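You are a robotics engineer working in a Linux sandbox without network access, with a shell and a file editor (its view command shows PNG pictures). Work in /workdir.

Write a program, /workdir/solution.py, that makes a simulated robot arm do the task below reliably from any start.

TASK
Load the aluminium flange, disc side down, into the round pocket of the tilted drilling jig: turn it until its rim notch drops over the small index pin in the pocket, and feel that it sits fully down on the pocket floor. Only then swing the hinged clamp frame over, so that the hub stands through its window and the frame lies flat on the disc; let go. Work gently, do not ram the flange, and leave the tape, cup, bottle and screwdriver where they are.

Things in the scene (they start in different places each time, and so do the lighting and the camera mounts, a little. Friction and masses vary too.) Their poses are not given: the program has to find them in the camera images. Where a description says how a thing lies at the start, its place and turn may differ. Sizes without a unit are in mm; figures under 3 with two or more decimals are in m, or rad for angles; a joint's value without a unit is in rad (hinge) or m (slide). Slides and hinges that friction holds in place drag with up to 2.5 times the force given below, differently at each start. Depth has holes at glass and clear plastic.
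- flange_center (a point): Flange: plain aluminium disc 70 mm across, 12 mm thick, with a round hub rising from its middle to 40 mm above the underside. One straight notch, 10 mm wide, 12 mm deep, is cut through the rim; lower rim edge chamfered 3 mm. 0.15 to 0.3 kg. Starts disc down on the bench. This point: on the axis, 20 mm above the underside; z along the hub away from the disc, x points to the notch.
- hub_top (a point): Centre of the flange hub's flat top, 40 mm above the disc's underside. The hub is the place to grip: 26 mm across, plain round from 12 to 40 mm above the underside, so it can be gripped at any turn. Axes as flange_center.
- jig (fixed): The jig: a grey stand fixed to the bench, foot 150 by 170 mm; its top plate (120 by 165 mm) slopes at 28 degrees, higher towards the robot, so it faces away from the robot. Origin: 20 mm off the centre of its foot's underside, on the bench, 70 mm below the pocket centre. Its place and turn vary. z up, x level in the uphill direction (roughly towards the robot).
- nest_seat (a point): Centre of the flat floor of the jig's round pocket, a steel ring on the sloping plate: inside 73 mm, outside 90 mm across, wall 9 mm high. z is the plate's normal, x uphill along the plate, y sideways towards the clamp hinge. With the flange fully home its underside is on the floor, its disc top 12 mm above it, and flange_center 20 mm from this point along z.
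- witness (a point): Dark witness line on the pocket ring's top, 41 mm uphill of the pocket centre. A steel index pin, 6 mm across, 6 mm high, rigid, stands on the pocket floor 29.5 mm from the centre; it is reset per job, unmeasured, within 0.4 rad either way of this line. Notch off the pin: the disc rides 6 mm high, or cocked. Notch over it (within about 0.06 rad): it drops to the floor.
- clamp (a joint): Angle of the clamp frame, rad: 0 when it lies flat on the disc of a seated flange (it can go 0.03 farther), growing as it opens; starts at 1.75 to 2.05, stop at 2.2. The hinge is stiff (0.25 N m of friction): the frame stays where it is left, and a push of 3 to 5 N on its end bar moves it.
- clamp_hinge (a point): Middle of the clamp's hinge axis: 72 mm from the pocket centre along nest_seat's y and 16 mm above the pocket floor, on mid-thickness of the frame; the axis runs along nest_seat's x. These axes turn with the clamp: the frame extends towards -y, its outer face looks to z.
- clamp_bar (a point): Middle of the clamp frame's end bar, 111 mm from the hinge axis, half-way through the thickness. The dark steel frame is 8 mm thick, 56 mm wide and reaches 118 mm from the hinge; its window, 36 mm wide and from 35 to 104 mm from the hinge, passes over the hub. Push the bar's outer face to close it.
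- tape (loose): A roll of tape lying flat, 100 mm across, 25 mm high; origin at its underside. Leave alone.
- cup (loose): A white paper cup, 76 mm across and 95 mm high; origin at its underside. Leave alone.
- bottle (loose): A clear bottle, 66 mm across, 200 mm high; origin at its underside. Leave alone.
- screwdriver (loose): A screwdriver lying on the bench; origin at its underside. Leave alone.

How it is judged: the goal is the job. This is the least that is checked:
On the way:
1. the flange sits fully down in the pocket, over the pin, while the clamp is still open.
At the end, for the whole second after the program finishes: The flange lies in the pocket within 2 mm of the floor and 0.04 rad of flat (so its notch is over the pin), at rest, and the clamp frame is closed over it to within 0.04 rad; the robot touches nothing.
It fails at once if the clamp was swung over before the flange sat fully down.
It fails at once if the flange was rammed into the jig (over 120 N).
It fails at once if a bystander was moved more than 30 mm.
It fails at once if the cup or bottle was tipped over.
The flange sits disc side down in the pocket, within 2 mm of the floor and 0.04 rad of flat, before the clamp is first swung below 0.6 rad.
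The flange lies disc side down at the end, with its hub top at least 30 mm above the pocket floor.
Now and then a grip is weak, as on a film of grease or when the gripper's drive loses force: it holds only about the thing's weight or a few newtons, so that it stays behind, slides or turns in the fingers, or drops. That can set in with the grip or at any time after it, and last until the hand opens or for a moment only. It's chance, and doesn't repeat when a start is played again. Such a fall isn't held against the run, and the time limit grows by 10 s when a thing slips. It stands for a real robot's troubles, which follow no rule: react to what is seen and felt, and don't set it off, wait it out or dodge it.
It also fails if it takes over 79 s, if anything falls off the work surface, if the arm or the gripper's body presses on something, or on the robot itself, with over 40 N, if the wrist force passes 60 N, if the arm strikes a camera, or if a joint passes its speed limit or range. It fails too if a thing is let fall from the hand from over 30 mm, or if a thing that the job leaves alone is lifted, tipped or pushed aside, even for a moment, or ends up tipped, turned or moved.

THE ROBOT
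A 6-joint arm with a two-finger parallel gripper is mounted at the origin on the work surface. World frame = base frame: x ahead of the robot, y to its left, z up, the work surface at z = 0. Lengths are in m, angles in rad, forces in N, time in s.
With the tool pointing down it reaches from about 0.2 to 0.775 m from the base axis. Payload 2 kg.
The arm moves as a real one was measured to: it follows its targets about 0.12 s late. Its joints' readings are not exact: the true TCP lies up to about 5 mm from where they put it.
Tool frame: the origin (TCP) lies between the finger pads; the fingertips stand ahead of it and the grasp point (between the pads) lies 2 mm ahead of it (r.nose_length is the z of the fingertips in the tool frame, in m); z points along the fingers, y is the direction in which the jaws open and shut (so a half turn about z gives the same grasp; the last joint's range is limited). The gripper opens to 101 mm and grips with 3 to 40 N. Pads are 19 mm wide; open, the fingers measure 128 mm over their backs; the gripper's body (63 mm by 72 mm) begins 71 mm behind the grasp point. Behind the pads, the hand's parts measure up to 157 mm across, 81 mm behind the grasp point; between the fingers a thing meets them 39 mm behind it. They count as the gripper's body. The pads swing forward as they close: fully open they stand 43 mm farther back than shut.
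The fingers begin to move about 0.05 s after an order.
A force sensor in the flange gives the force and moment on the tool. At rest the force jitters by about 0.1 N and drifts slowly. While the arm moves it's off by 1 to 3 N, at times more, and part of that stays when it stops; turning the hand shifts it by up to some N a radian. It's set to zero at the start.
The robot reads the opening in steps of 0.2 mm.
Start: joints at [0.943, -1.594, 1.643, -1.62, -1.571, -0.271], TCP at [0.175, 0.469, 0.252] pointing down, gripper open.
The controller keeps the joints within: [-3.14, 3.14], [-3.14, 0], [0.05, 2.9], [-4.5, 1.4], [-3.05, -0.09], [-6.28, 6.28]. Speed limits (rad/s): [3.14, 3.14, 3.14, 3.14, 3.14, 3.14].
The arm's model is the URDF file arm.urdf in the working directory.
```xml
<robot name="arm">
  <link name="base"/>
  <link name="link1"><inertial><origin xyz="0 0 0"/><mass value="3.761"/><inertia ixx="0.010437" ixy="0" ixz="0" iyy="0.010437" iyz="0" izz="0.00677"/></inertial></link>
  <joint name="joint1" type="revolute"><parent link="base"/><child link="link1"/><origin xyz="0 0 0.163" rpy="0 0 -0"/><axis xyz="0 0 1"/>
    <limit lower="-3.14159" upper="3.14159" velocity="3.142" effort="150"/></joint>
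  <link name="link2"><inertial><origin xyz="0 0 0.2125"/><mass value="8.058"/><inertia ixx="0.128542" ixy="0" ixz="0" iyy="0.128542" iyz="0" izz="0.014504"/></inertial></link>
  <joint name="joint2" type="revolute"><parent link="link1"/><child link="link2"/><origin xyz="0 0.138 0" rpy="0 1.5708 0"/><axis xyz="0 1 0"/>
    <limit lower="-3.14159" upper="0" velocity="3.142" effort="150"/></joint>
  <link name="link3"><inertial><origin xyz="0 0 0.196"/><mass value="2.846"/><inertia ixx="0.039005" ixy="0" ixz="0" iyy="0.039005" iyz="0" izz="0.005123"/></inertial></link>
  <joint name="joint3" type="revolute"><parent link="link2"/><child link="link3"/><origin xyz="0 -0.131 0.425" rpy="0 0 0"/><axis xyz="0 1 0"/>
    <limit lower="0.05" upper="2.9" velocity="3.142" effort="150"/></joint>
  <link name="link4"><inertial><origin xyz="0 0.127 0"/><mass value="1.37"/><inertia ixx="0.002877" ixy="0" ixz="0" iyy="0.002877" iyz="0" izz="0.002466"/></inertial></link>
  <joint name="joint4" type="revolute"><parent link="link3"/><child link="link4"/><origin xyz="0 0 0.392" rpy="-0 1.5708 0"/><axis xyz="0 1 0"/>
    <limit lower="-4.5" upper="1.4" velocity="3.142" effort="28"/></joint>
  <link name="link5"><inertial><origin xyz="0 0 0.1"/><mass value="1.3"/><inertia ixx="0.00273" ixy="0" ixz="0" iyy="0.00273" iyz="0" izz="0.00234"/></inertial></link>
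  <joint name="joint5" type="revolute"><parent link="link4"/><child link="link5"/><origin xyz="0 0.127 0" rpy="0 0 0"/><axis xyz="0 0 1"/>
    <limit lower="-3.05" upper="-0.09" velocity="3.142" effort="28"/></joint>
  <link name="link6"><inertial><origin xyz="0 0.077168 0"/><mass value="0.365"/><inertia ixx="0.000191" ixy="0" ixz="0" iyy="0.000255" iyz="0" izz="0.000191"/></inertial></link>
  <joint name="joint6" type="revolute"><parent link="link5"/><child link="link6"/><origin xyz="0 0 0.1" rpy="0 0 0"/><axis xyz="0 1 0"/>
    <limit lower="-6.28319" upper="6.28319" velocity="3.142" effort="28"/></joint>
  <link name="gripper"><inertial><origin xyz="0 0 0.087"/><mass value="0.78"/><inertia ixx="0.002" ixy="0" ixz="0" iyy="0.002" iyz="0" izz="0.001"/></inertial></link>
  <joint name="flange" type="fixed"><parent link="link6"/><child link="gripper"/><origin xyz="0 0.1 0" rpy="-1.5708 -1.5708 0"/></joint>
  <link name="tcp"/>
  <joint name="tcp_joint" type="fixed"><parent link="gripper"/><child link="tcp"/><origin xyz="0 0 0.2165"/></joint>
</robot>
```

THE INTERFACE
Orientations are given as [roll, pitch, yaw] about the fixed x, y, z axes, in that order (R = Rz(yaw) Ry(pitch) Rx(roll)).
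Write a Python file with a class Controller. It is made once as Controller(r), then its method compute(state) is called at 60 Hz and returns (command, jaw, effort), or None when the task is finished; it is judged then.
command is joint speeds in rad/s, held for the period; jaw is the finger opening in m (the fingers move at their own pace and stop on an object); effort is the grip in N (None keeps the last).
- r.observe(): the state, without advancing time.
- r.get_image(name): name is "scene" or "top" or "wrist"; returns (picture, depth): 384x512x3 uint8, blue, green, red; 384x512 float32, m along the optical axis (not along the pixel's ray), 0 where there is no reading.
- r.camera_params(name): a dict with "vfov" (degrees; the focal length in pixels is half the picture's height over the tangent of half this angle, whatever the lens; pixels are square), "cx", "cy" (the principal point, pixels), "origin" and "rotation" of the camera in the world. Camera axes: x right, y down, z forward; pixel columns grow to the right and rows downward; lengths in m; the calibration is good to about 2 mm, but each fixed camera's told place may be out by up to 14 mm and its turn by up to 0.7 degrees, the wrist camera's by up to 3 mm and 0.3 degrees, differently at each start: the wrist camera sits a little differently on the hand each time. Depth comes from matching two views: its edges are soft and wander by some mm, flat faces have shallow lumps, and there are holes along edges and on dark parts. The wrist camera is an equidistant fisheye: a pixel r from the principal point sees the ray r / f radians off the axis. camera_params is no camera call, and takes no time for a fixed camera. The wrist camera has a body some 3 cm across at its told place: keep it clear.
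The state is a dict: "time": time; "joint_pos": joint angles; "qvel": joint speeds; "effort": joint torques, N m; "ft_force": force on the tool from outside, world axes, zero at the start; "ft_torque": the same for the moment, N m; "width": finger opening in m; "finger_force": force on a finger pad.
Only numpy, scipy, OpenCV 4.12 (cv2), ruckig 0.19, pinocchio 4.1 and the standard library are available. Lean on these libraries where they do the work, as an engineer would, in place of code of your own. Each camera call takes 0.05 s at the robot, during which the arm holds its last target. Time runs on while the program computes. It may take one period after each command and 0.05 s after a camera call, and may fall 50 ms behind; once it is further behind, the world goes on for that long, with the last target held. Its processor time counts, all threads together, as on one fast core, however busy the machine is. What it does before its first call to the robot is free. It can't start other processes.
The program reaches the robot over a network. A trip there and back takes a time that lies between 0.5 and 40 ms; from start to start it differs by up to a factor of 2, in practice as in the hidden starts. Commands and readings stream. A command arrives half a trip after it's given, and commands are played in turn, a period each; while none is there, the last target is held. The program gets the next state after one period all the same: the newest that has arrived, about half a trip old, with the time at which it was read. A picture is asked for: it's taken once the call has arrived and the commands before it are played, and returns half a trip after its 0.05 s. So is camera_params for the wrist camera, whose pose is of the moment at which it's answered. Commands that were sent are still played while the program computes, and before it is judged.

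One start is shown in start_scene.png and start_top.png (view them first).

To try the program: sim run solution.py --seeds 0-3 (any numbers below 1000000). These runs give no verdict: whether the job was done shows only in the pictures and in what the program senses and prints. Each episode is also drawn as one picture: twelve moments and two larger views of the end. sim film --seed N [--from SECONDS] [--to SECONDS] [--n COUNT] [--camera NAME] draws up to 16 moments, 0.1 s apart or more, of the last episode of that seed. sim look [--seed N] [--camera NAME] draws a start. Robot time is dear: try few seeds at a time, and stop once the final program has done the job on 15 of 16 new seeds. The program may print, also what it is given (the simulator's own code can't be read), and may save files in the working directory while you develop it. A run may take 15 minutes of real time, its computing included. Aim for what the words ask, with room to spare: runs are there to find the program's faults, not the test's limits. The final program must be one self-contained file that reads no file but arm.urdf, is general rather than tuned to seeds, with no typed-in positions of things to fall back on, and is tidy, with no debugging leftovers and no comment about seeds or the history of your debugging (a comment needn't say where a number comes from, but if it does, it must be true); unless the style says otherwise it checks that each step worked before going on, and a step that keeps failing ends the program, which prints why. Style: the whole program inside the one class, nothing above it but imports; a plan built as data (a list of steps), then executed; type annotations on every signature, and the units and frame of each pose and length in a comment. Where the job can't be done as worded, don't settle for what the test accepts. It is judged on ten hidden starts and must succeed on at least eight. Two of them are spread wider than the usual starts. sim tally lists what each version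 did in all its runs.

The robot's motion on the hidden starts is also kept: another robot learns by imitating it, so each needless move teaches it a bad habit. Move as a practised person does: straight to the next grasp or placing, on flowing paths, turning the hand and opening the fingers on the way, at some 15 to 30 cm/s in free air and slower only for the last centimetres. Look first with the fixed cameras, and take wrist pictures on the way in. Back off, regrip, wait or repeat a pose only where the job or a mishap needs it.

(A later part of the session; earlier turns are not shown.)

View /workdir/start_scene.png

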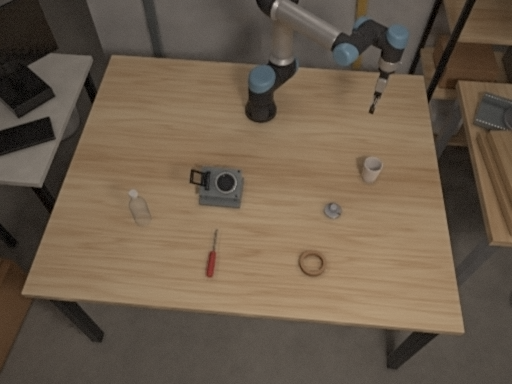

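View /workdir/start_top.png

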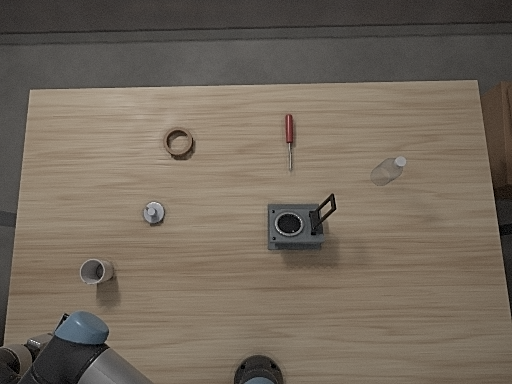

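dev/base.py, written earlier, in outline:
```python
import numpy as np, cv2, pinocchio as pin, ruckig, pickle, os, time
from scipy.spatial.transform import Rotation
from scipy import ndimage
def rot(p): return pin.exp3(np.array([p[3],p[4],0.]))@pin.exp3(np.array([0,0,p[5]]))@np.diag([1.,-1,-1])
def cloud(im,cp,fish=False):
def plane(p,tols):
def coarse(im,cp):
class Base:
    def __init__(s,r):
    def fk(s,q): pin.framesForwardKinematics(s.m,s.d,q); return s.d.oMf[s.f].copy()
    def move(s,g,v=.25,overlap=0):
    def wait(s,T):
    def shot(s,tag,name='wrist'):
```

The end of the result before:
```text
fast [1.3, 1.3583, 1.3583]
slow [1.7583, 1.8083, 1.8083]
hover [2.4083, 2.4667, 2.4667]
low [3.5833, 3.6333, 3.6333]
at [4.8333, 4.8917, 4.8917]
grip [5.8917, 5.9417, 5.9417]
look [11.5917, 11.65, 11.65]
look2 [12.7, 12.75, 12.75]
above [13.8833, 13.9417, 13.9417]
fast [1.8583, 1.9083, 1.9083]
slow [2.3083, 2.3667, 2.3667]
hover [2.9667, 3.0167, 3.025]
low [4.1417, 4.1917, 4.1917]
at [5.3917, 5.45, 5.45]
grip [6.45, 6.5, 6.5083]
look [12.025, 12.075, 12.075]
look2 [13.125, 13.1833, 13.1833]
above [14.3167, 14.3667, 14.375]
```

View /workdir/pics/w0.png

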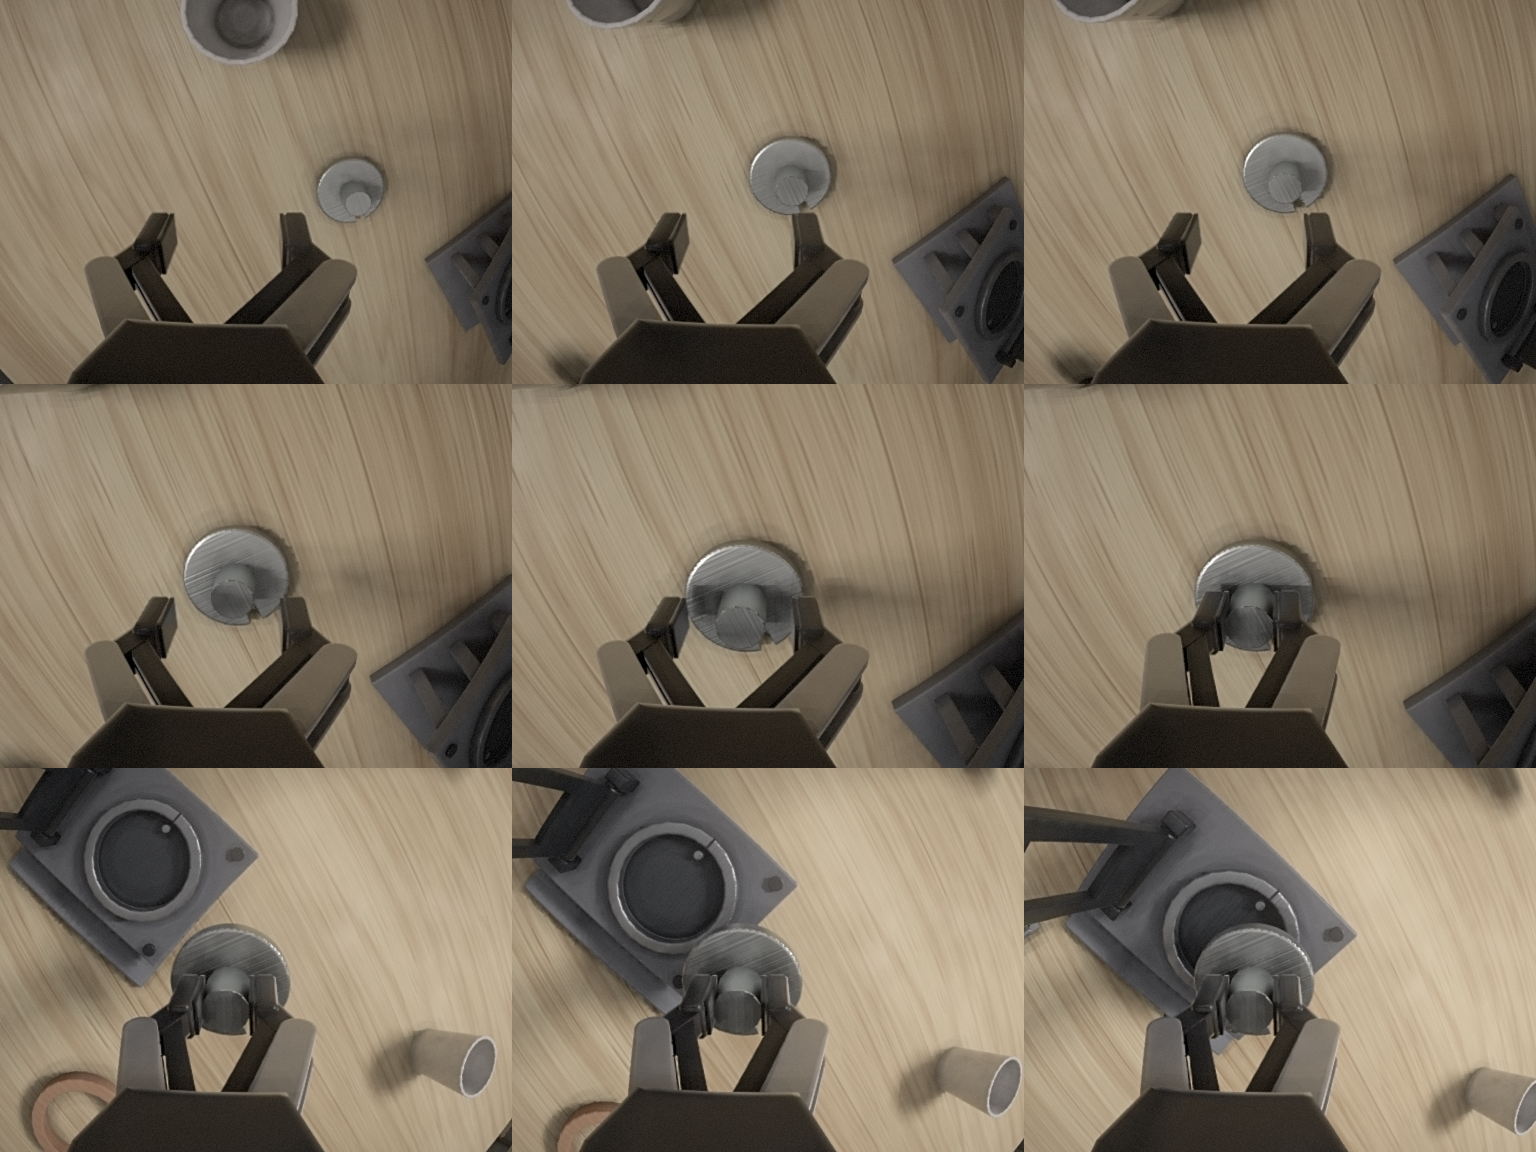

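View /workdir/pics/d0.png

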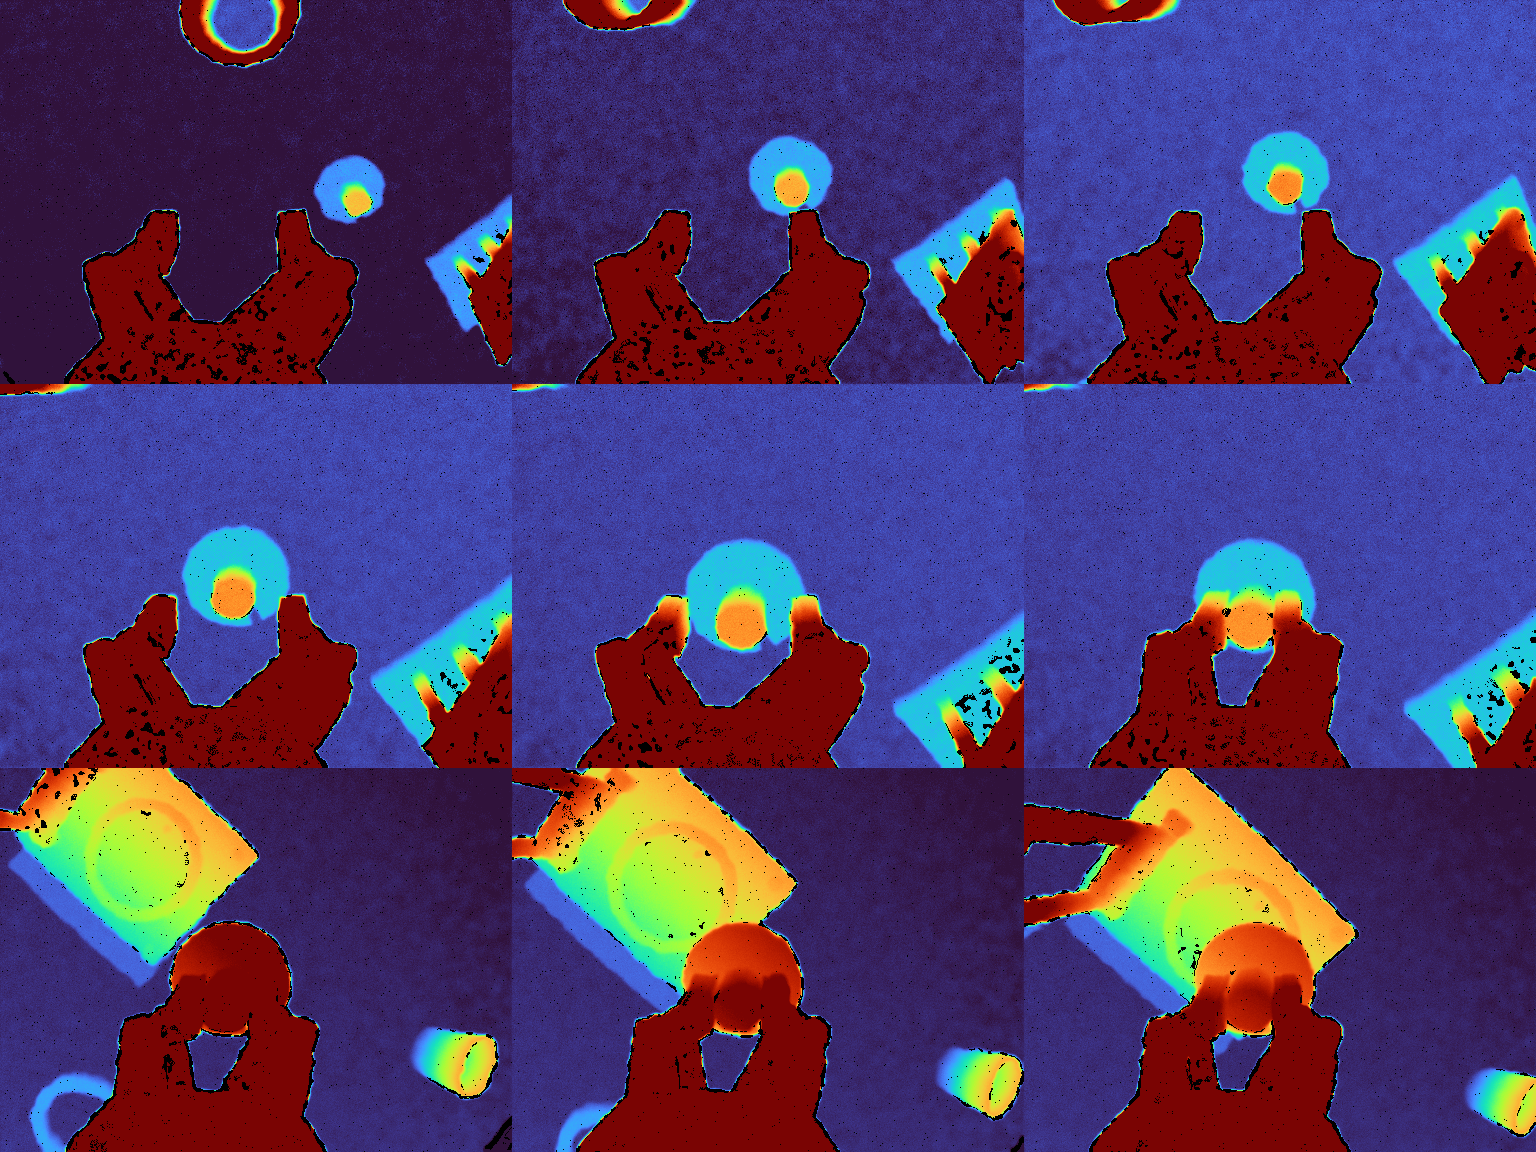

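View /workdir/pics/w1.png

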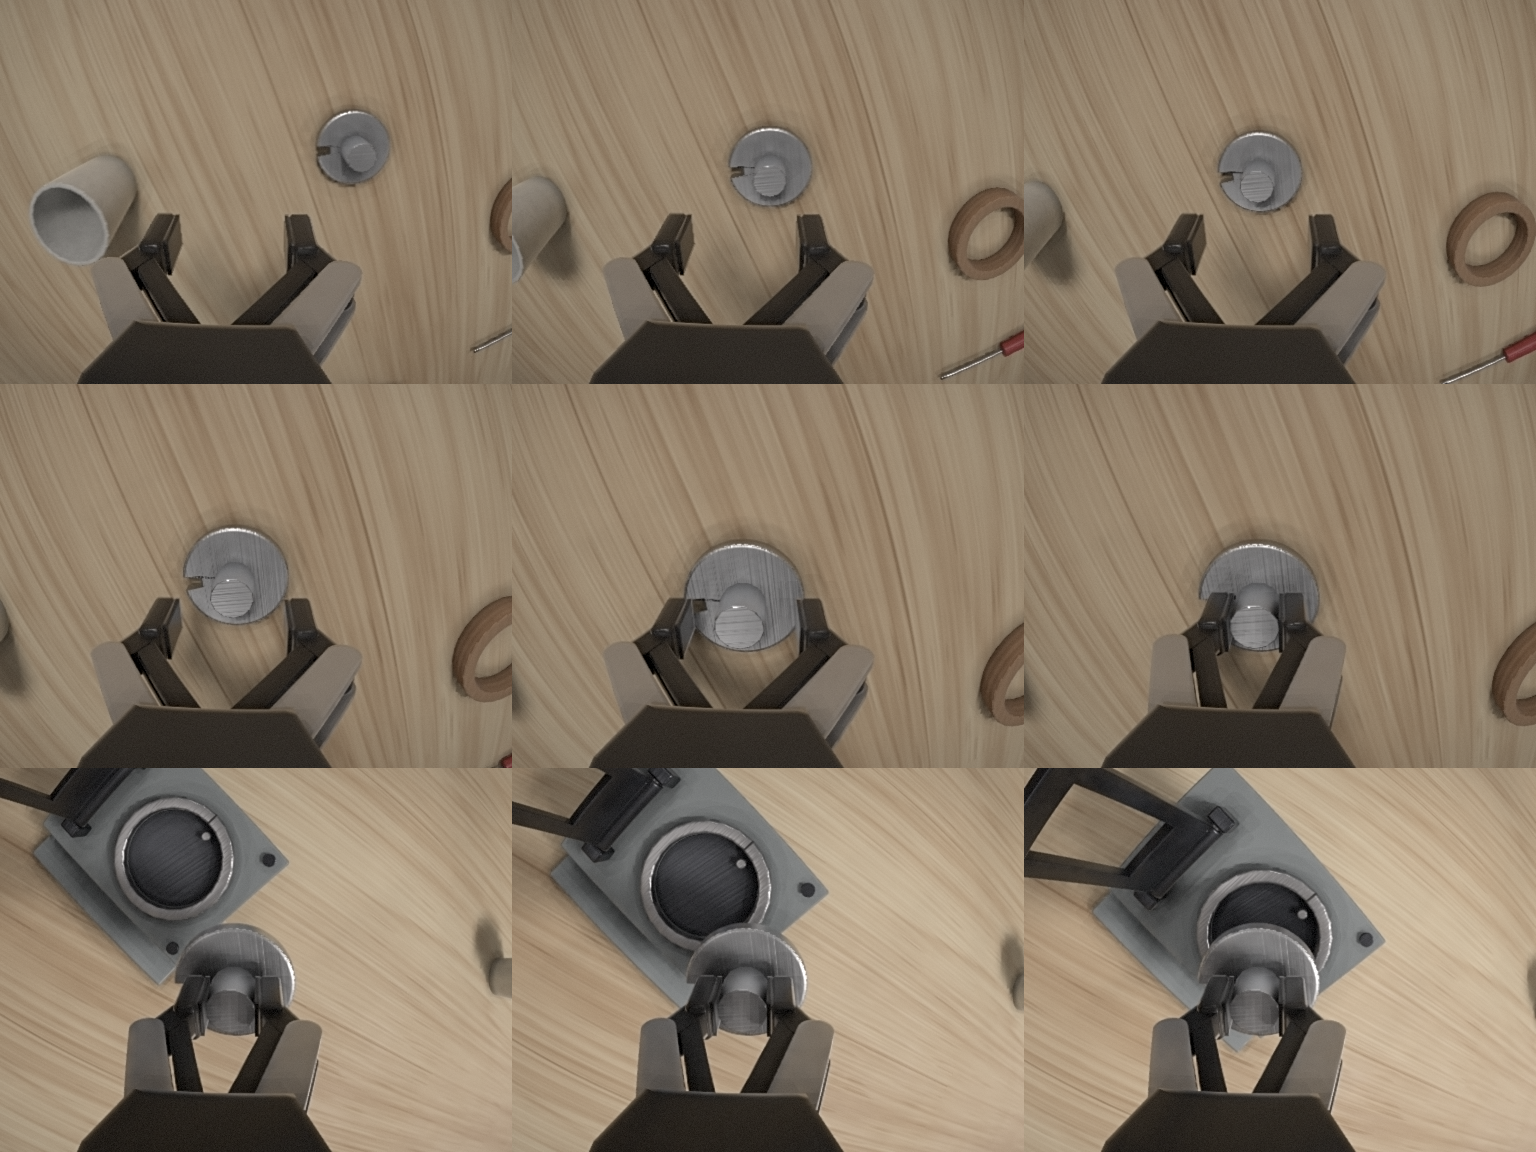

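```bash
cd /workdir/dev; cat > v4.py <<'E'
from base import *
np.set_printoptions(precision=4,suppress=True,linewidth=160)
m=pin.buildModelFromUrdf('../arm.urdf');D=m.createData()
def fk(q): pin.framesForwardKinematics(m,D,q);return D.oMf[m.getFrameId('tcp')].copy()
for k in (0,1):
  log,shots=pickle.load(open(f'../data/exp{k}.pkl','rb'))
  t=np.array([l[0]['time'] for l in log]);X=np.array([fk(l[0]['joint_pos']).translation for l in log]);G=np.array([l[1][:3] for l in log]);F=np.array([l[0]['ft_force'] for l in log])
  for s in shots[2:8]:
    P=cloud(s['im'],s['cp'],True); b=np.nanmedian(P[...,2][P[...,2]<.02]); 
    c=P[(abs(P[...,2]-b-.04)<.003)&(np.linalg.norm(P[...,:2]-[(.392,.278),(.5725,.3686)][k],axis=2)<.04)]
    C=pin.SE3(Rotation.from_euler('xyz',s['cp']['rotation']).as_matrix(),s['cp']['origin'])
    print(s['tag'],'bench',round(b,4),'hub',c.mean(0),'tcp a,b,c',*[fk(s[x]['joint_pos']).translation for x in 'abc'],'mount',(fk(s['c']['joint_pos']).inverse()*C).translation)
  print('lag');
  for i in range(0,130,5): print(round(t[i],3),G[i],X[i],F[i])
  i0=np.searchsorted(t,shots[7]['c']['time'])
  for i in range(i0-60,i0+100,4): print(round(t[i],3),round(G[i,2]*1e3,2),round(X[i,2]*1e3,2),F[i].round(1),log[i][0]['width'],round(log[i][0]['finger_force'],1))
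  for i in range(i0+100,len(t),12): print(round(t[i],3),(G[i]-X[i])*1e3,F[i].round(1),log[i][0]['ft_torque'].round(2))
  if k==0: print('=========')
E
python3 v4.py | cut -c1-220
```

```text
fast bench -0.0004 hub [0.3985 0.2715 0.0393] tcp a,b,c [0.3048 0.356  0.1744] [0.3143 0.3476 0.1686] [0.3143 0.3476 0.1686] mount [ 0.0894  0.0162 -0.1564]
slow bench 0.0018 hub [0.3959 0.2735 0.0413] tcp a,b,c [0.3669 0.3017 0.1371] [0.3713 0.2979 0.1345] [0.3713 0.2979 0.1345] mount [ 0.0894  0.0162 -0.1564]
hover bench 0.0045 hub [0.3921 0.2771 0.0442] tcp a,b,c [0.3789 0.2912 0.13  ] [0.3789 0.2912 0.13  ] [0.3789 0.2912 0.13  ] mount [ 0.0894  0.0162 -0.1564]
low bench 0.0043 hub [0.3922 0.2768 0.0437] tcp a,b,c [0.3922 0.2782 0.07  ] [0.3922 0.2782 0.07  ] [0.3922 0.2782 0.07  ] mount [ 0.0894  0.0162 -0.1564]
at bench 0.0041 hub [0.3922 0.2788 0.0437] tcp a,b,c [0.3922 0.2782 0.0379] [0.3922 0.2782 0.0379] [0.3922 0.2782 0.0379] mount [ 0.0894  0.0162 -0.1564]
grip bench 0.0041 hub [0.392  0.2791 0.0437] tcp a,b,c [0.3925 0.2783 0.0383] [0.3925 0.2783 0.0383] [0.3925 0.2783 0.0383] mount [ 0.0894  0.0162 -0.1564]
lag
0.0 [0.1746 0.4685 0.252 ] [0.1746 0.4685 0.252 ] [0. 0. 0.]
0.25 [0.1751 0.4681 0.2517] [0.1747 0.4685 0.252 ] [-0.07    0.1063 -0.4415]
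0.333 [0.1773 0.4662 0.2504] [0.1749 0.4683 0.2518] [-0.1123 -0.0154  0.0855]
0.417 [0.1827 0.4615 0.2472] [0.1764 0.467  0.251 ] [-0.3144  1.2763  0.305 ]
0.5 [0.1916 0.4538 0.2418] [0.1803 0.4637 0.2487] [-0.5717  1.2953  1.105 ]
0.583 [0.2037 0.4432 0.2346] [0.1874 0.4576 0.2444] [-0.4006  2.062   0.6132]
0.667 [0.2177 0.4312 0.2263] [0.1979 0.4486 0.2382] [-1.1128  0.9161 -0.582 ]
0.75 [0.232  0.4187 0.2177] [0.2107 0.4376 0.2306] [ 0.0486  1.3508 -1.6297]
0.833 [0.2463 0.4063 0.2092] [0.2246 0.4255 0.2223] [-0.8285  0.2721  0.4418]
0.917 [0.2607 0.3938 0.2006] [0.2388 0.4132 0.2138] [-0.7896  0.448  -0.295 ]
1.0 [0.275  0.3814 0.192 ] [0.2532 0.4007 0.2052] [-0.1573 -0.2115  1.3085]
1.083 [0.2894 0.3689 0.1835] [0.2675 0.3883 0.1967] [-0.865   0.5385  0.6299]
1.167 [0.3037 0.3565 0.1749] [0.2818 0.3759 0.1881] [-1.2564  0.1037 -0.9241]
1.25 [0.318  0.344  0.1663] [0.2962 0.3634 0.1795] [0.0686 0.1474 0.4326]
1.392 [0.3324 0.3316 0.1578] [0.318  0.3441 0.1662] [ 1.555  -0.5138 -0.7551]
1.475 [0.3465 0.3193 0.1493] [0.3272 0.3363 0.161 ] [0.0707 1.6849 0.9672]
1.558 [0.3592 0.3083 0.1417] [0.3396 0.3257 0.1536] [-0.7017  0.534   0.3296]
1.642 [0.369  0.2998 0.1359] [0.3524 0.3145 0.1459] [-0.5721  1.6851 -0.5931]
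1.725 [0.3752 0.2944 0.1322] [0.3634 0.3048 0.1392] [-0.2893 -0.2971 -0.3499]
1.858 [0.3781 0.2919 0.1304] [0.3739 0.2955 0.1329] [0.03   0.3619 0.9341]
1.942 [0.3788 0.2912 0.13  ] [0.3767 0.2931 0.1312] [ 1.0736  0.5794 -0.0099]
2.025 [0.3789 0.2912 0.13  ] [0.3782 0.2918 0.1303] [0.0914 0.2292 0.0121]
2.108 [0.3789 0.2912 0.13  ] [0.3787 0.2913 0.1301] [-0.1117  0.7311 -0.3703]
2.192 [0.3789 0.2912 0.13  ] [0.3788 0.2912 0.13  ] [-0.214   0.3773  0.1247]
2.275 [0.3789 0.2912 0.13  ] [0.3788 0.2912 0.13  ] [ 0.0326  0.2565 -0.0278]
2.358 [0.3789 0.2912 0.13  ] [0.3789 0.2912 0.13  ] [-0.0649  0.0965  0.1715]
4.908 37.94 37.94 [-0.1  0.2  0.1] 0.055056 0.0
4.975 37.94 37.94 [ 0.1 -0.   0. ] 0.051893999999999996 0.0
5.042 37.94 37.94 [-0.   0.2  0.3] 0.04371 0.0
5.108 37.94 37.94 [ 0.3 -0.1  0.2] 0.035154 0.0
5.175 37.94 37.99 [1.  0.1 1.5] 0.026784 0.2
5.242 37.94 38.28 [-1.3 -0.2  6. ] 0.024552 25.7
5.308 37.94 38.28 [-0.9 -0.1  6.2] 0.024552 25.7
5.375 37.94 38.28 [-0.9 -0.4  5.8] 0.024552 25.7
5.442 37.94 38.28 [-0.6 -0.2  6.4] 0.024552 25.7
5.508 37.94 38.28 [-0.7 -0.3  6.1] 0.024552 25.7
5.575 37.94 38.28 [-1.  -0.4  6.1] 0.024552 25.7
5.642 37.94 38.28 [-0.7 -0.1  5.8] 0.024552 25.7
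5.708 37.94 38.28 [-0.8 -0.2  6.1] 0.024552 25.7
5.775 37.94 38.28 [-1.2  0.1  6.2] 0.024552 25.7
5.842 37.94 38.28 [-0.4 -0.5  6.2] 0.024552 25.7
5.958 37.94 38.28 [-0.7 -0.1  6.3] 0.024552 25.7
6.025 38.06 38.29 [-1.  -0.2  5.6] 0.024552 25.7
6.092 38.52 38.31 [-0.2  0.3  4. ] 0.024552 25.9
6.158 39.38 38.38 [ 0.9  0.4 -0.9] 0.024552 26.6
6.225 40.46 38.64 [ 0.1  0.7 -2.3] 0.024552 26.8
6.292 41.54 39.41 [-0.   0.6 -2.5] 0.024552 26.8
6.358 42.39 40.41 [ 0.   0.5 -2.6] 0.024552 26.8
6.425 42.82 41.39 [ 0.4  0.7 -2.1] 0.024552 26.8
6.492 42.94 42.13 [ 0.1  0.1 -2.7] 0.024552 26.8
6.558 42.94 42.55 [ 0.6 -0.1 -2.4] 0.024552 26.8
6.625 42.94 42.71 [ 0.5  0.8 -2.3] 0.024552 26.8
6.692 42.94 42.76 [ 0.4  0.5 -2.1] 0.024552 26.8
6.758 42.94 42.77 [ 0.3  0.5 -2.3] 0.024552 26.8
6.825 42.94 42.78 [ 0.3  0.3 -2. ] 0.024552 26.8
6.892 42.54 42.77 [ 0.1  0.1 -2.3] 0.024552 26.8
6.958 42.14 42.62 [ 0.2  0.7 -2.2] 0.024552 26.8
7.025 41.74 42.31 [ 0.1  0.3 -2.1] 0.024552 26.8
7.092 41.34 41.94 [ 0.4  0.1 -2.3] 0.024552 26.8
7.158 40.94 41.55 [ 0.2  0.3 -2.8] 0.024552 26.8
7.225 40.54 41.14 [ 0.3 -0.2 -2.4] 0.024552 26.8
7.292 40.14 40.75 [ 0.2 -0.3 -2.1] 0.024552 26.8
7.358 39.74 40.35 [-0.3 -0.2 -1.8] 0.024552 26.8
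7.425 39.34 39.94 [-0.3 -0.1 -2.2] 0.024552 26.8
7.492 38.94 39.55 [-0.1  0.1 -2.2] 0.024552 26.8
7.558 38.54 39.14 [-0.1 -0.1 -2.1] 0.024552 26.8
7.625 [ 0.1576  0.0488 -0.606 ] [ 0.2  0.5 -2.3] [ 0.01 -0.01 -0.  ]
7.825 [-0.2252 -0.0916 -0.5204] [-2.5 -0.6 10.7] [-0.38  0.93  0.  ]
8.025 [-0.2948 -0.1118 -0.512 ] [-3.  -0.9 10.6] [-0.4   0.97 -0.01]
8.225 [-0.2914 -0.1165 -0.512 ] [-3.  -1.5 11.2] [-0.41  0.98 -0.01]
8.425 [-0.2792 -0.1104  0.9293] [-1.6 -0.8  7.4] [-0.2   0.54 -0.01]
8.625 [ 0.3667  0.1332 15.3003] [ 0.5  0.5 -3.3] [ 0.01 -0.01  0.  ]
8.825 [ 0.1642  0.0629 28.6513] [ 0.3 -0.9 -3.2] [ 0.   -0.01  0.  ]
9.025 [ 0.04   -0.1789 24.4933] [-0.  -0.6 -2.7] [-0.    0.    0.01]
9.225 [ 4.6136 -1.9301  7.5585] [ 0.8  0.6 -1.4] [0.03 0.06 0.  ]
9.425 [11.2533 -4.3055  0.2747] [-0.   1.5 -2.4] [ 0.04 -0.02 -0.01]
9.625 [12.7575 -4.881  -0.1102] [ 1.4  1.4 -1.7] [ 0.07 -0.22 -0.02]
9.825 [12.7801 -4.8941 -0.1028] [ 3.   4.2 -2.2] [ 0.12 -0.36 -0.06]
10.025 [12.7611 -4.9041 -0.1049] [ 2.4  5.4 -3.3] [ 0.17 -0.51 -0.09]
10.225 [12.7343 -4.9076 -0.11  ] [ 1.7  6.9 -2.8] [ 0.2  -0.64 -0.11]
10.425 [12.7031 -4.913  -0.1199] [ 0.2  8.1 -2.9] [ 0.24 -0.77 -0.14]
10.625 [12.665  -4.9234 -0.1304] [ 0.4  8.2 -4.8] [ 0.28 -0.91 -0.16]
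10.825 [10.9796 -4.2954 -0.0822] [-3.2 10.3 -2.5] [ 0.31 -1.05 -0.16]
11.025 [ 4.4007 -1.7178  0.2517] [-3.4  8.3 -2.3] [ 0.31 -1.21 -0.12]
11.225 [ 0.3158 -0.1174  0.3431] [-3.6  8.1 -2.3] [ 0.34 -1.17 -0.14]
11.425 [-0.0001 -0.0132  0.2118] [-3.1  8.5 -2.4] [ 0.34 -1.15 -0.14]
11.683 [ 0.0006 -0.0811  0.135 ] [-3.3  7.9 -2.5] [ 0.35 -1.15 -0.14]
11.883 [-0.2466 -5.9527 -3.702 ] [-3.6  9.2 -1.7] [ 0.42 -1.12 -0.19]
12.083 [-0.4447 -9.38   -5.9923] [-2.8  8.5 -3.1] [ 0.34 -1.14 -0.15]
12.283 [-0.0419 -1.7778 -1.0112] [-3.3  8.1 -2.4] [ 0.27 -1.17 -0.11]
12.483 [ 0.009  -0.0574  0.1237] [-3.6  8.4 -1.7] [ 0.34 -1.15 -0.14]
12.683 [ 0.0073 -0.0213  0.1649] [-3.3  8.5 -1.8] [ 0.34 -1.15 -0.15]
12.933 [ 0.9132 -4.2439 -0.6726] [-3.3  9.2 -1.7] [ 0.39 -1.12 -0.17]
13.133 [  3.0601 -14.2581  -2.6467] [-3.2  9.5 -0.9] [ 0.41 -1.12 -0.19]
13.333 [ 1.9697 -9.2419 -1.6542] [-2.7  8.3 -2.3] [ 0.26 -1.17 -0.1 ]
13.533 [ 0.175  -0.702   0.0474] [-3.3  8.5 -2. ] [ 0.29 -1.16 -0.11]
13.733 [ 0.0182 -0.0294  0.1658] [-3.4  8.7 -2.2] [ 0.34 -1.15 -0.15]
=========
fast bench -0.0001 hub [0.5819 0.3656 0.0399] tcp a,b,c [0.4755 0.3981 0.1613] [0.4868 0.3954 0.1579] [0.4868 0.3954 0.1579] mount [ 0.0894  0.0162 -0.1564]
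slow bench 0.0014 hub [0.5794 0.366  0.041 ] tcp a,b,c [0.5611 0.3778 0.1353] [0.5681 0.376  0.1331] [0.5681 0.376  0.1331] mount [ 0.0894  0.0162 -0.1564]
hover bench 0.0038 hub [0.5722 0.3682 0.0434] tcp a,b,c [0.5788 0.3736 0.13  ] [0.5788 0.3736 0.13  ] [0.5788 0.3736 0.13  ] mount [ 0.0894  0.0162 -0.1564]
low bench 0.0037 hub [0.5722 0.3677 0.0432] tcp a,b,c [0.5725 0.3686 0.07  ] [0.5725 0.3686 0.07  ] [0.5725 0.3686 0.07  ] mount [ 0.0894  0.0162 -0.1564]
at bench 0.0037 hub [0.5719 0.369  0.0434] tcp a,b,c [0.5726 0.3686 0.0373] [0.5725 0.3686 0.0373] [0.5725 0.3686 0.0373] mount [ 0.0894  0.0162 -0.1564]
grip bench 0.0036 hub [0.5742 0.3687 0.0433] tcp a,b,c [0.5727 0.3687 0.0376] [0.5727 0.3687 0.0376] [0.5727 0.3687 0.0376] mount [ 0.0894  0.0162 -0.1564]
lag
0.0 [0.1746 0.4685 0.252 ] [0.1746 0.4685 0.252 ] [0. 0. 0.]
0.275 [0.1752 0.4684 0.2518] [0.1747 0.4685 0.252 ] [-0.393   0.1736  0.276 ]
0.358 [0.1782 0.4677 0.2509] [0.175  0.4684 0.2519] [-0.2626 -0.0736  0.1804]
0.442 [0.1855 0.4659 0.2487] [0.177  0.468  0.2513] [-0.3557 -0.271  -0.1627]
0.525 [0.1977 0.4631 0.245 ] [0.1822 0.4668 0.2498] [-1.0626 -0.3345  0.2869]
0.608 [0.2141 0.4592 0.2401] [0.1919 0.4646 0.2469] [-1.1967  0.086  -0.4962]
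0.692 [0.233  0.4548 0.2344] [0.206  0.4614 0.2426] [-0.1845  0.8628 -0.129 ]
0.775 [0.2525 0.4502 0.2285] [0.2233 0.4574 0.2374] [-0.5149 -0.7504  0.7565]
0.858 [0.2719 0.4457 0.2226] [0.2421 0.4529 0.2317] [ 0.9697 -0.2905 -0.0633]
0.942 [0.2914 0.4411 0.2167] [0.2615 0.4484 0.2258] [-0.8964  0.0338  0.6354]
1.025 [0.3108 0.4365 0.2109] [0.2809 0.4438 0.22  ] [ 0.0054 -0.0021  0.9187]
1.108 [0.3303 0.432  0.205 ] [0.3003 0.4393 0.2141] [-0.087  -0.1718  0.9737]
1.192 [0.3498 0.4274 0.1991] [0.3198 0.4347 0.2083] [-1.0924 -1.2151  0.8471]
1.275 [0.3692 0.4228 0.1933] [0.3392 0.4301 0.2024] [-0.8675 -1.2194  1.0304]
1.358 [0.3887 0.4182 0.1874] [0.3587 0.4255 0.1965] [-0.8849 -0.8414 -1.5438]
1.442 [0.4081 0.4137 0.1815] [0.3782 0.421  0.1907] [-0.3148  0.2944 -0.8794]
1.525 [0.4276 0.4091 0.1756] [0.3976 0.4164 0.1848] [ 0.493   0.1891 -1.1229]
1.608 [0.447  0.4045 0.1698] [0.4171 0.4118 0.1789] [ 0.4588 -0.1369  0.1751]
1.692 [0.4665 0.4    0.1639] [0.4365 0.4073 0.1731] [-0.0736 -0.4734 -0.5916]
1.775 [0.486  0.3954 0.158 ] [0.456  0.4027 0.1672] [-0.3499 -0.5272  0.1533]
1.858 [0.5054 0.3908 0.1521] [0.4755 0.3981 0.1613] [-0.1524 -0.4304 -0.4941]
1.992 [0.5249 0.3863 0.1463] [0.4999 0.3921 0.1537] [-2.154   0.6626 -0.3883]
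2.075 [0.5434 0.3819 0.1407] [0.5156 0.3887 0.1493] [-0.2251  0.1138 -0.6987]
2.158 [0.559  0.3783 0.136 ] [0.5335 0.3844 0.1439] [0.2241 0.0338 0.0754]
2.242 [0.57   0.3757 0.1327] [0.5502 0.3804 0.1387] [-0.4543  0.3181 -0.0509]
2.383 [0.5762 0.3742 0.1308] [0.5695 0.3756 0.1326] [ 0.3727 -0.5781 -0.5123]
5.467 37.26 37.25 [ 0.1 -0.1  0.5] 0.055056 0.0
5.533 37.26 37.26 [ 0.  -0.1  0.2] 0.051893999999999996 0.0
5.6 37.26 37.26 [ 0.1 -0.1 -0. ] 0.04371 0.0
5.667 37.26 37.26 [ 0.  -0.5  0. ] 0.035154 0.0
5.733 37.26 37.27 [-0.  -0.1  0.7] 0.026784 0.1
5.8 37.26 37.59 [-0.2 -0.4  3.3] 0.024552 27.7
5.867 37.26 37.59 [-0.4 -0.1  3.4] 0.024552 27.7
5.933 37.26 37.59 [-0.4 -0.   3.5] 0.024552 27.7
6.0 37.26 37.58 [-0.2  0.   3.2] 0.024552 27.7
6.067 37.26 37.58 [-0.3 -0.   3.5] 0.024552 27.7
6.133 37.26 37.59 [-0.3  0.   3.3] 0.024552 27.7
6.2 37.26 37.59 [0.1 0.  3.3] 0.024552 27.7
6.267 37.26 37.58 [-0.1 -0.2  3.5] 0.024552 27.7
6.333 37.26 37.59 [-0.3 -0.2  3.3] 0.024552 27.7
6.4 37.26 37.59 [-0.7 -0.3  3.5] 0.024552 27.7
6.525 37.26 37.58 [-0.5 -0.2  3.4] 0.024552 27.7
6.592 37.38 37.59 [-0.4  0.2  3.5] 0.024552 27.7
6.658 37.84 37.61 [0.2 0.  2.4] 0.024552 27.7
6.725 38.7 37.66 [ 0.3  0.3 -0.8] 0.024552 27.4
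6.792 39.78 37.89 [ 0.4  0.1 -2.3] 0.024552 27.2
6.858 40.86 38.63 [ 0.3  0.  -1.8] 0.024552 27.2
6.925 41.71 39.63 [ 0.4  0.2 -1.7] 0.024552 27.2
6.992 42.14 40.62 [-0.1 -0.4 -1.7] 0.024552 27.2
7.058 42.26 41.37 [ 0.2 -0.1 -2. ] 0.024552 27.2
7.125 42.26 41.79 [ 0.1 -0.2 -2.2] 0.024552 27.2
7.192 42.26 41.96 [ 0.3 -0.3 -2.1] 0.024552 27.2
7.258 42.26 41.99 [-0.3 -0.3 -2.3] 0.024552 27.2
7.325 42.26 42.0 [-0.2 -0.2 -2.2] 0.024552 27.2
7.392 42.26 42.01 [-0.6 -0.1 -2.1] 0.024552 27.2
7.458 41.86 42.01 [-0.3  0.3 -2. ] 0.024552 27.2
7.525 41.46 41.86 [ 0.1 -0.1 -1.7] 0.024552 27.2
7.592 41.06 41.55 [-0.3 -0.1 -1.8] 0.024552 27.2
7.658 40.66 41.17 [ 0.1 -0.1 -2.1] 0.024552 27.2
7.725 40.26 40.77 [-0.  -0.4 -2.5] 0.024552 27.2
7.792 39.86 40.37 [-0.3  0.1 -2.2] 0.024552 27.2
7.858 39.46 39.97 [-0.5 -0.4 -2. ] 0.024552 27.2
7.925 39.06 39.57 [-0.2 -0.2 -2.3] 0.024552 27.2
7.992 38.66 39.17 [-0.3 -0.2 -2.2] 0.024552 27.2
8.058 38.26 38.78 [ 0.  -0.2 -1.8] 0.024552 27.2
8.125 37.86 38.38 [ 0.4  0.1 -1.5] 0.024552 27.2
8.192 [ 0.1464  0.0685 -0.5192] [ 0.5 -0.1 -2.3] [-0.   -0.01 -0.  ]
8.392 [-0.1258 -0.0519 -0.7438] [-2.5 -1.4  7.9] [-0.41  0.87 -0.01]
8.592 [-0.2197 -0.0973 -0.7396] [-2.7 -1.7  8.5] [-0.44  0.95 -0.01]
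8.792 [-0.2172 -0.0964 -0.7391] [-2.8 -1.5  9. ] [-0.45  0.96 -0.01]
8.992 [-0.2191 -0.0971 -0.3817] [-3.  -1.4  8.7] [-0.44  0.95 -0.01]
9.192 [ 0.2952  0.1314 10.9051] [ 0.4 -0.2 -3.5] [ 0.   -0.   -0.01]
9.392 [ 0.2926  0.1304 26.9254] [ 0.5 -0.8 -2.9] [ 0.01 -0.   -0.  ]
9.592 [-0.0732 -0.1063 27.393 ] [ 0.  -1.2 -2.6] [ 0. -0. -0.]
9.792 [-0.65   -7.9676 11.6148] [-0.1 -0.1 -1.5] [ 0.12 -0.01 -0.01]
9.992 [ -1.5162 -25.1043   0.9165] [-0.7  1.9 -0.9] [ 0.16 -0.05 -0.  ]
10.192 [ -2.1406 -31.5686   0.0049] [-0.6 -0.2 -2.5] [-0.02 -0.19  0.01]
10.392 [ -2.3172 -31.836   -0.0906] [-0.5  1.5 -2.2] [-0.09 -0.37  0.02]
10.592 [ -2.3061 -31.8691  -0.0667] [-0.1  1.7 -2.5] [-0.14 -0.51  0.02]
10.792 [ -2.3241 -31.9043  -0.0849] [-0.5  1.5 -2.3] [-0.18 -0.67  0.02]
10.992 [ -2.3364 -31.9307  -0.0337] [ 0.   2.2 -2.3] [-0.22 -0.82  0.03]
11.192 [ -2.2739 -30.6561  -0.1011] [-1.6  2.1 -0.8] [-0.26 -0.98  0.05]
11.392 [ -1.367  -17.251    0.0871] [-2.2  0.4 -2.2] [-0.43 -1.11  0.1 ]
11.592 [-0.2629 -2.4574  0.2618] [-1.2  1.9 -2.3] [-0.4  -1.16  0.08]
11.792 [-0.0179 -0.057   0.1805] [-1.3  2.3 -1.4] [-0.28 -1.17  0.02]
11.992 [ 0.0003 -0.0013  0.1479] [-1.6  2.  -1.5] [-0.29 -1.16  0.01]
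12.242 [-1.595  -2.4068 -1.7611] [-1.   2.2 -1.6] [-0.24 -1.18 -0.01]
12.442 [-5.4026 -8.1386 -6.2851] [-0.8  2.3 -1.4] [-0.25 -1.16 -0.01]
12.642 [-2.2957 -3.5261 -2.6453] [-2.4  1.3 -1.2] [-0.35 -1.14  0.06]
12.842 [-0.0877 -0.1535 -0.0075] [-1.4  2.3 -1.6] [-0.3  -1.17  0.03]
13.042 [ 0.0029 -0.0097  0.1336] [-1.7  2.2 -1.6] [-0.29 -1.17  0.02]
13.3 [-0.4395 -1.3263 -0.1293] [-2.   2.4 -1.3] [-0.27 -1.18  0.01]
13.5 [ -3.8982 -11.6477  -2.2201] [-1.2  2.8 -1.5] [-0.19 -1.2  -0.04]
13.7 [ -4.2246 -12.4114  -2.4071] [-2.   1.2 -2.1] [-0.32 -1.16  0.04]
13.9 [-0.7283 -2.0927 -0.3174] [-1.4  2.  -1.7] [-0.38 -1.16  0.07]
14.1 [-0.0127 -0.062   0.118 ] [-1.4  2.2 -1.8] [-0.3  -1.17  0.01]
14.3 [ 0.0103 -0.0136  0.1403] [-1.3  2.4 -1.7] [-0.3  -1.17  0.01]
```

```bash
cd /workdir/dev; cat > v5.py <<'E'
from base import *
np.set_printoptions(precision=4,suppress=True,linewidth=160)
m=pin.buildModelFromUrdf('../arm.urdf');D=m.createData()
def fk(q): pin.framesForwardKinematics(m,D,q);return D.oMf[m.getFrameId('tcp')].copy()
def ortho(s,P,c,R,half=.06,step=.0003):
    a=np.arange(-half,half,step); X,Y=np.meshgrid(a,a); W=c+X[...,None]*R[:,0]+Y[...,None]*R[:,1]
    cp=s['cp'];p=(W-cp['origin'])@Rotation.from_euler('xyz',cp['rotation']).as_matrix(); f=192/np.tan(np.radians(cp['vfov'])/2)
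    r=np.hypot(p[...,0],p[...,1]);k=f*np.arctan2(r,p[...,2])/r;u=(p[...,0]*k+cp['cx']).astype('f4');v=(p[...,1]*k+cp['cy']).astype('f4')
    im=cv2.remap(s['im'][0],u,v,cv2.INTER_CUBIC);h=cv2.remap(((P-c)@R[:,2]).astype('f4'),u,v,cv2.INTER_LINEAR)
    hc=cv2.applyColorMap(np.nan_to_num(np.clip((h+.014)/.02*255,0,255)).astype('uint8'),cv2.COLORMAP_TURBO);hc[np.isnan(h)]=255
    return np.vstack([cv2.convertScaleAbs(im,alpha=1.4),hc])
rows=[]
for k in (0,1):
  log,shots=pickle.load(open(f'../data/exp{k}.pkl','rb'));S={s['tag']:s for s in shots};row=[]
  for tag in('hover','grip','look'):
    s=S[tag];P=cloud(s['im'],s['cp'],True);T=fk(s['c']['joint_pos']);R=T.rotation@np.diag([1,-1,-1])
    c=T.translation-.022*R[:,2] if tag!='hover' else np.r_[[(.392,.278),(.5725,.3686)][k],.016]
    L=(P-c)@R;p=L[(np.hypot(L[...,0],L[...,1])<.031)&(abs(L[...,2])<.004)];c0,n,i=plane(p,(.002,.001,.001));print(tag,c0,n,np.std((p[i]-c0)@n))
    row.append(ortho(s,P,c+c0[2]*R[:,2],R))
  seat,n,_=coarse(S['top']['im'],S['top']['cp']);p=P[(np.linalg.norm(P-seat,axis=2)<.08)&(abs((P-seat)@n)<.025)];c,n,i=plane(p,(.006,.004,.002,.0015,.0015));print(c,n,np.degrees(np.arccos(n[2])),np.std((p[i]-c)@n))
  seat-=((seat-c)@n)*n;y=np.cross(n,[0,0,1]);y/=np.linalg.norm(y);R=np.c_[np.cross(y,n),y,n]
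  row.append(ortho(s,P,seat+.009*n,R));rows.append(np.hstack(row))
cv2.imwrite('../pics/o.png',np.vstack(rows))
E
python3 v5.py
```

View /workdir/pics/o.png

```text
hover [0.0063 0.0005 0.0003] [0.0061 0.0023 1.    ] 0.0005053916501942651
grip [ 0.016  -0.0014 -0.0003] [ 0.0172 -0.0021  0.9998] 0.00048182271025596165
look [ 0.0159 -0.0015 -0.0005] [ 0.0167 -0.0025  0.9999] 0.0004919401070323073
[0.5458 0.1171 0.0762] [0.4366 0.1442 0.888 ] 27.375034234329686 0.0006782190444648045
hover [ 0.0068 -0.0022 -0.0004] [-0.0044  0.0061  1.    ] 0.0005051435055922015
grip [ 0.0164 -0.0001 -0.0001] [0.0089 0.006  0.9999] 0.00048545620735466566
look [ 0.0166 -0.0003 -0.0001] [0.0079 0.0043 1.    ] 0.0004863665720498805
[ 0.4726 -0.0765  0.0734] [ 0.4445 -0.1339  0.8857] 27.659567449942582 0.0006726633852706574
```

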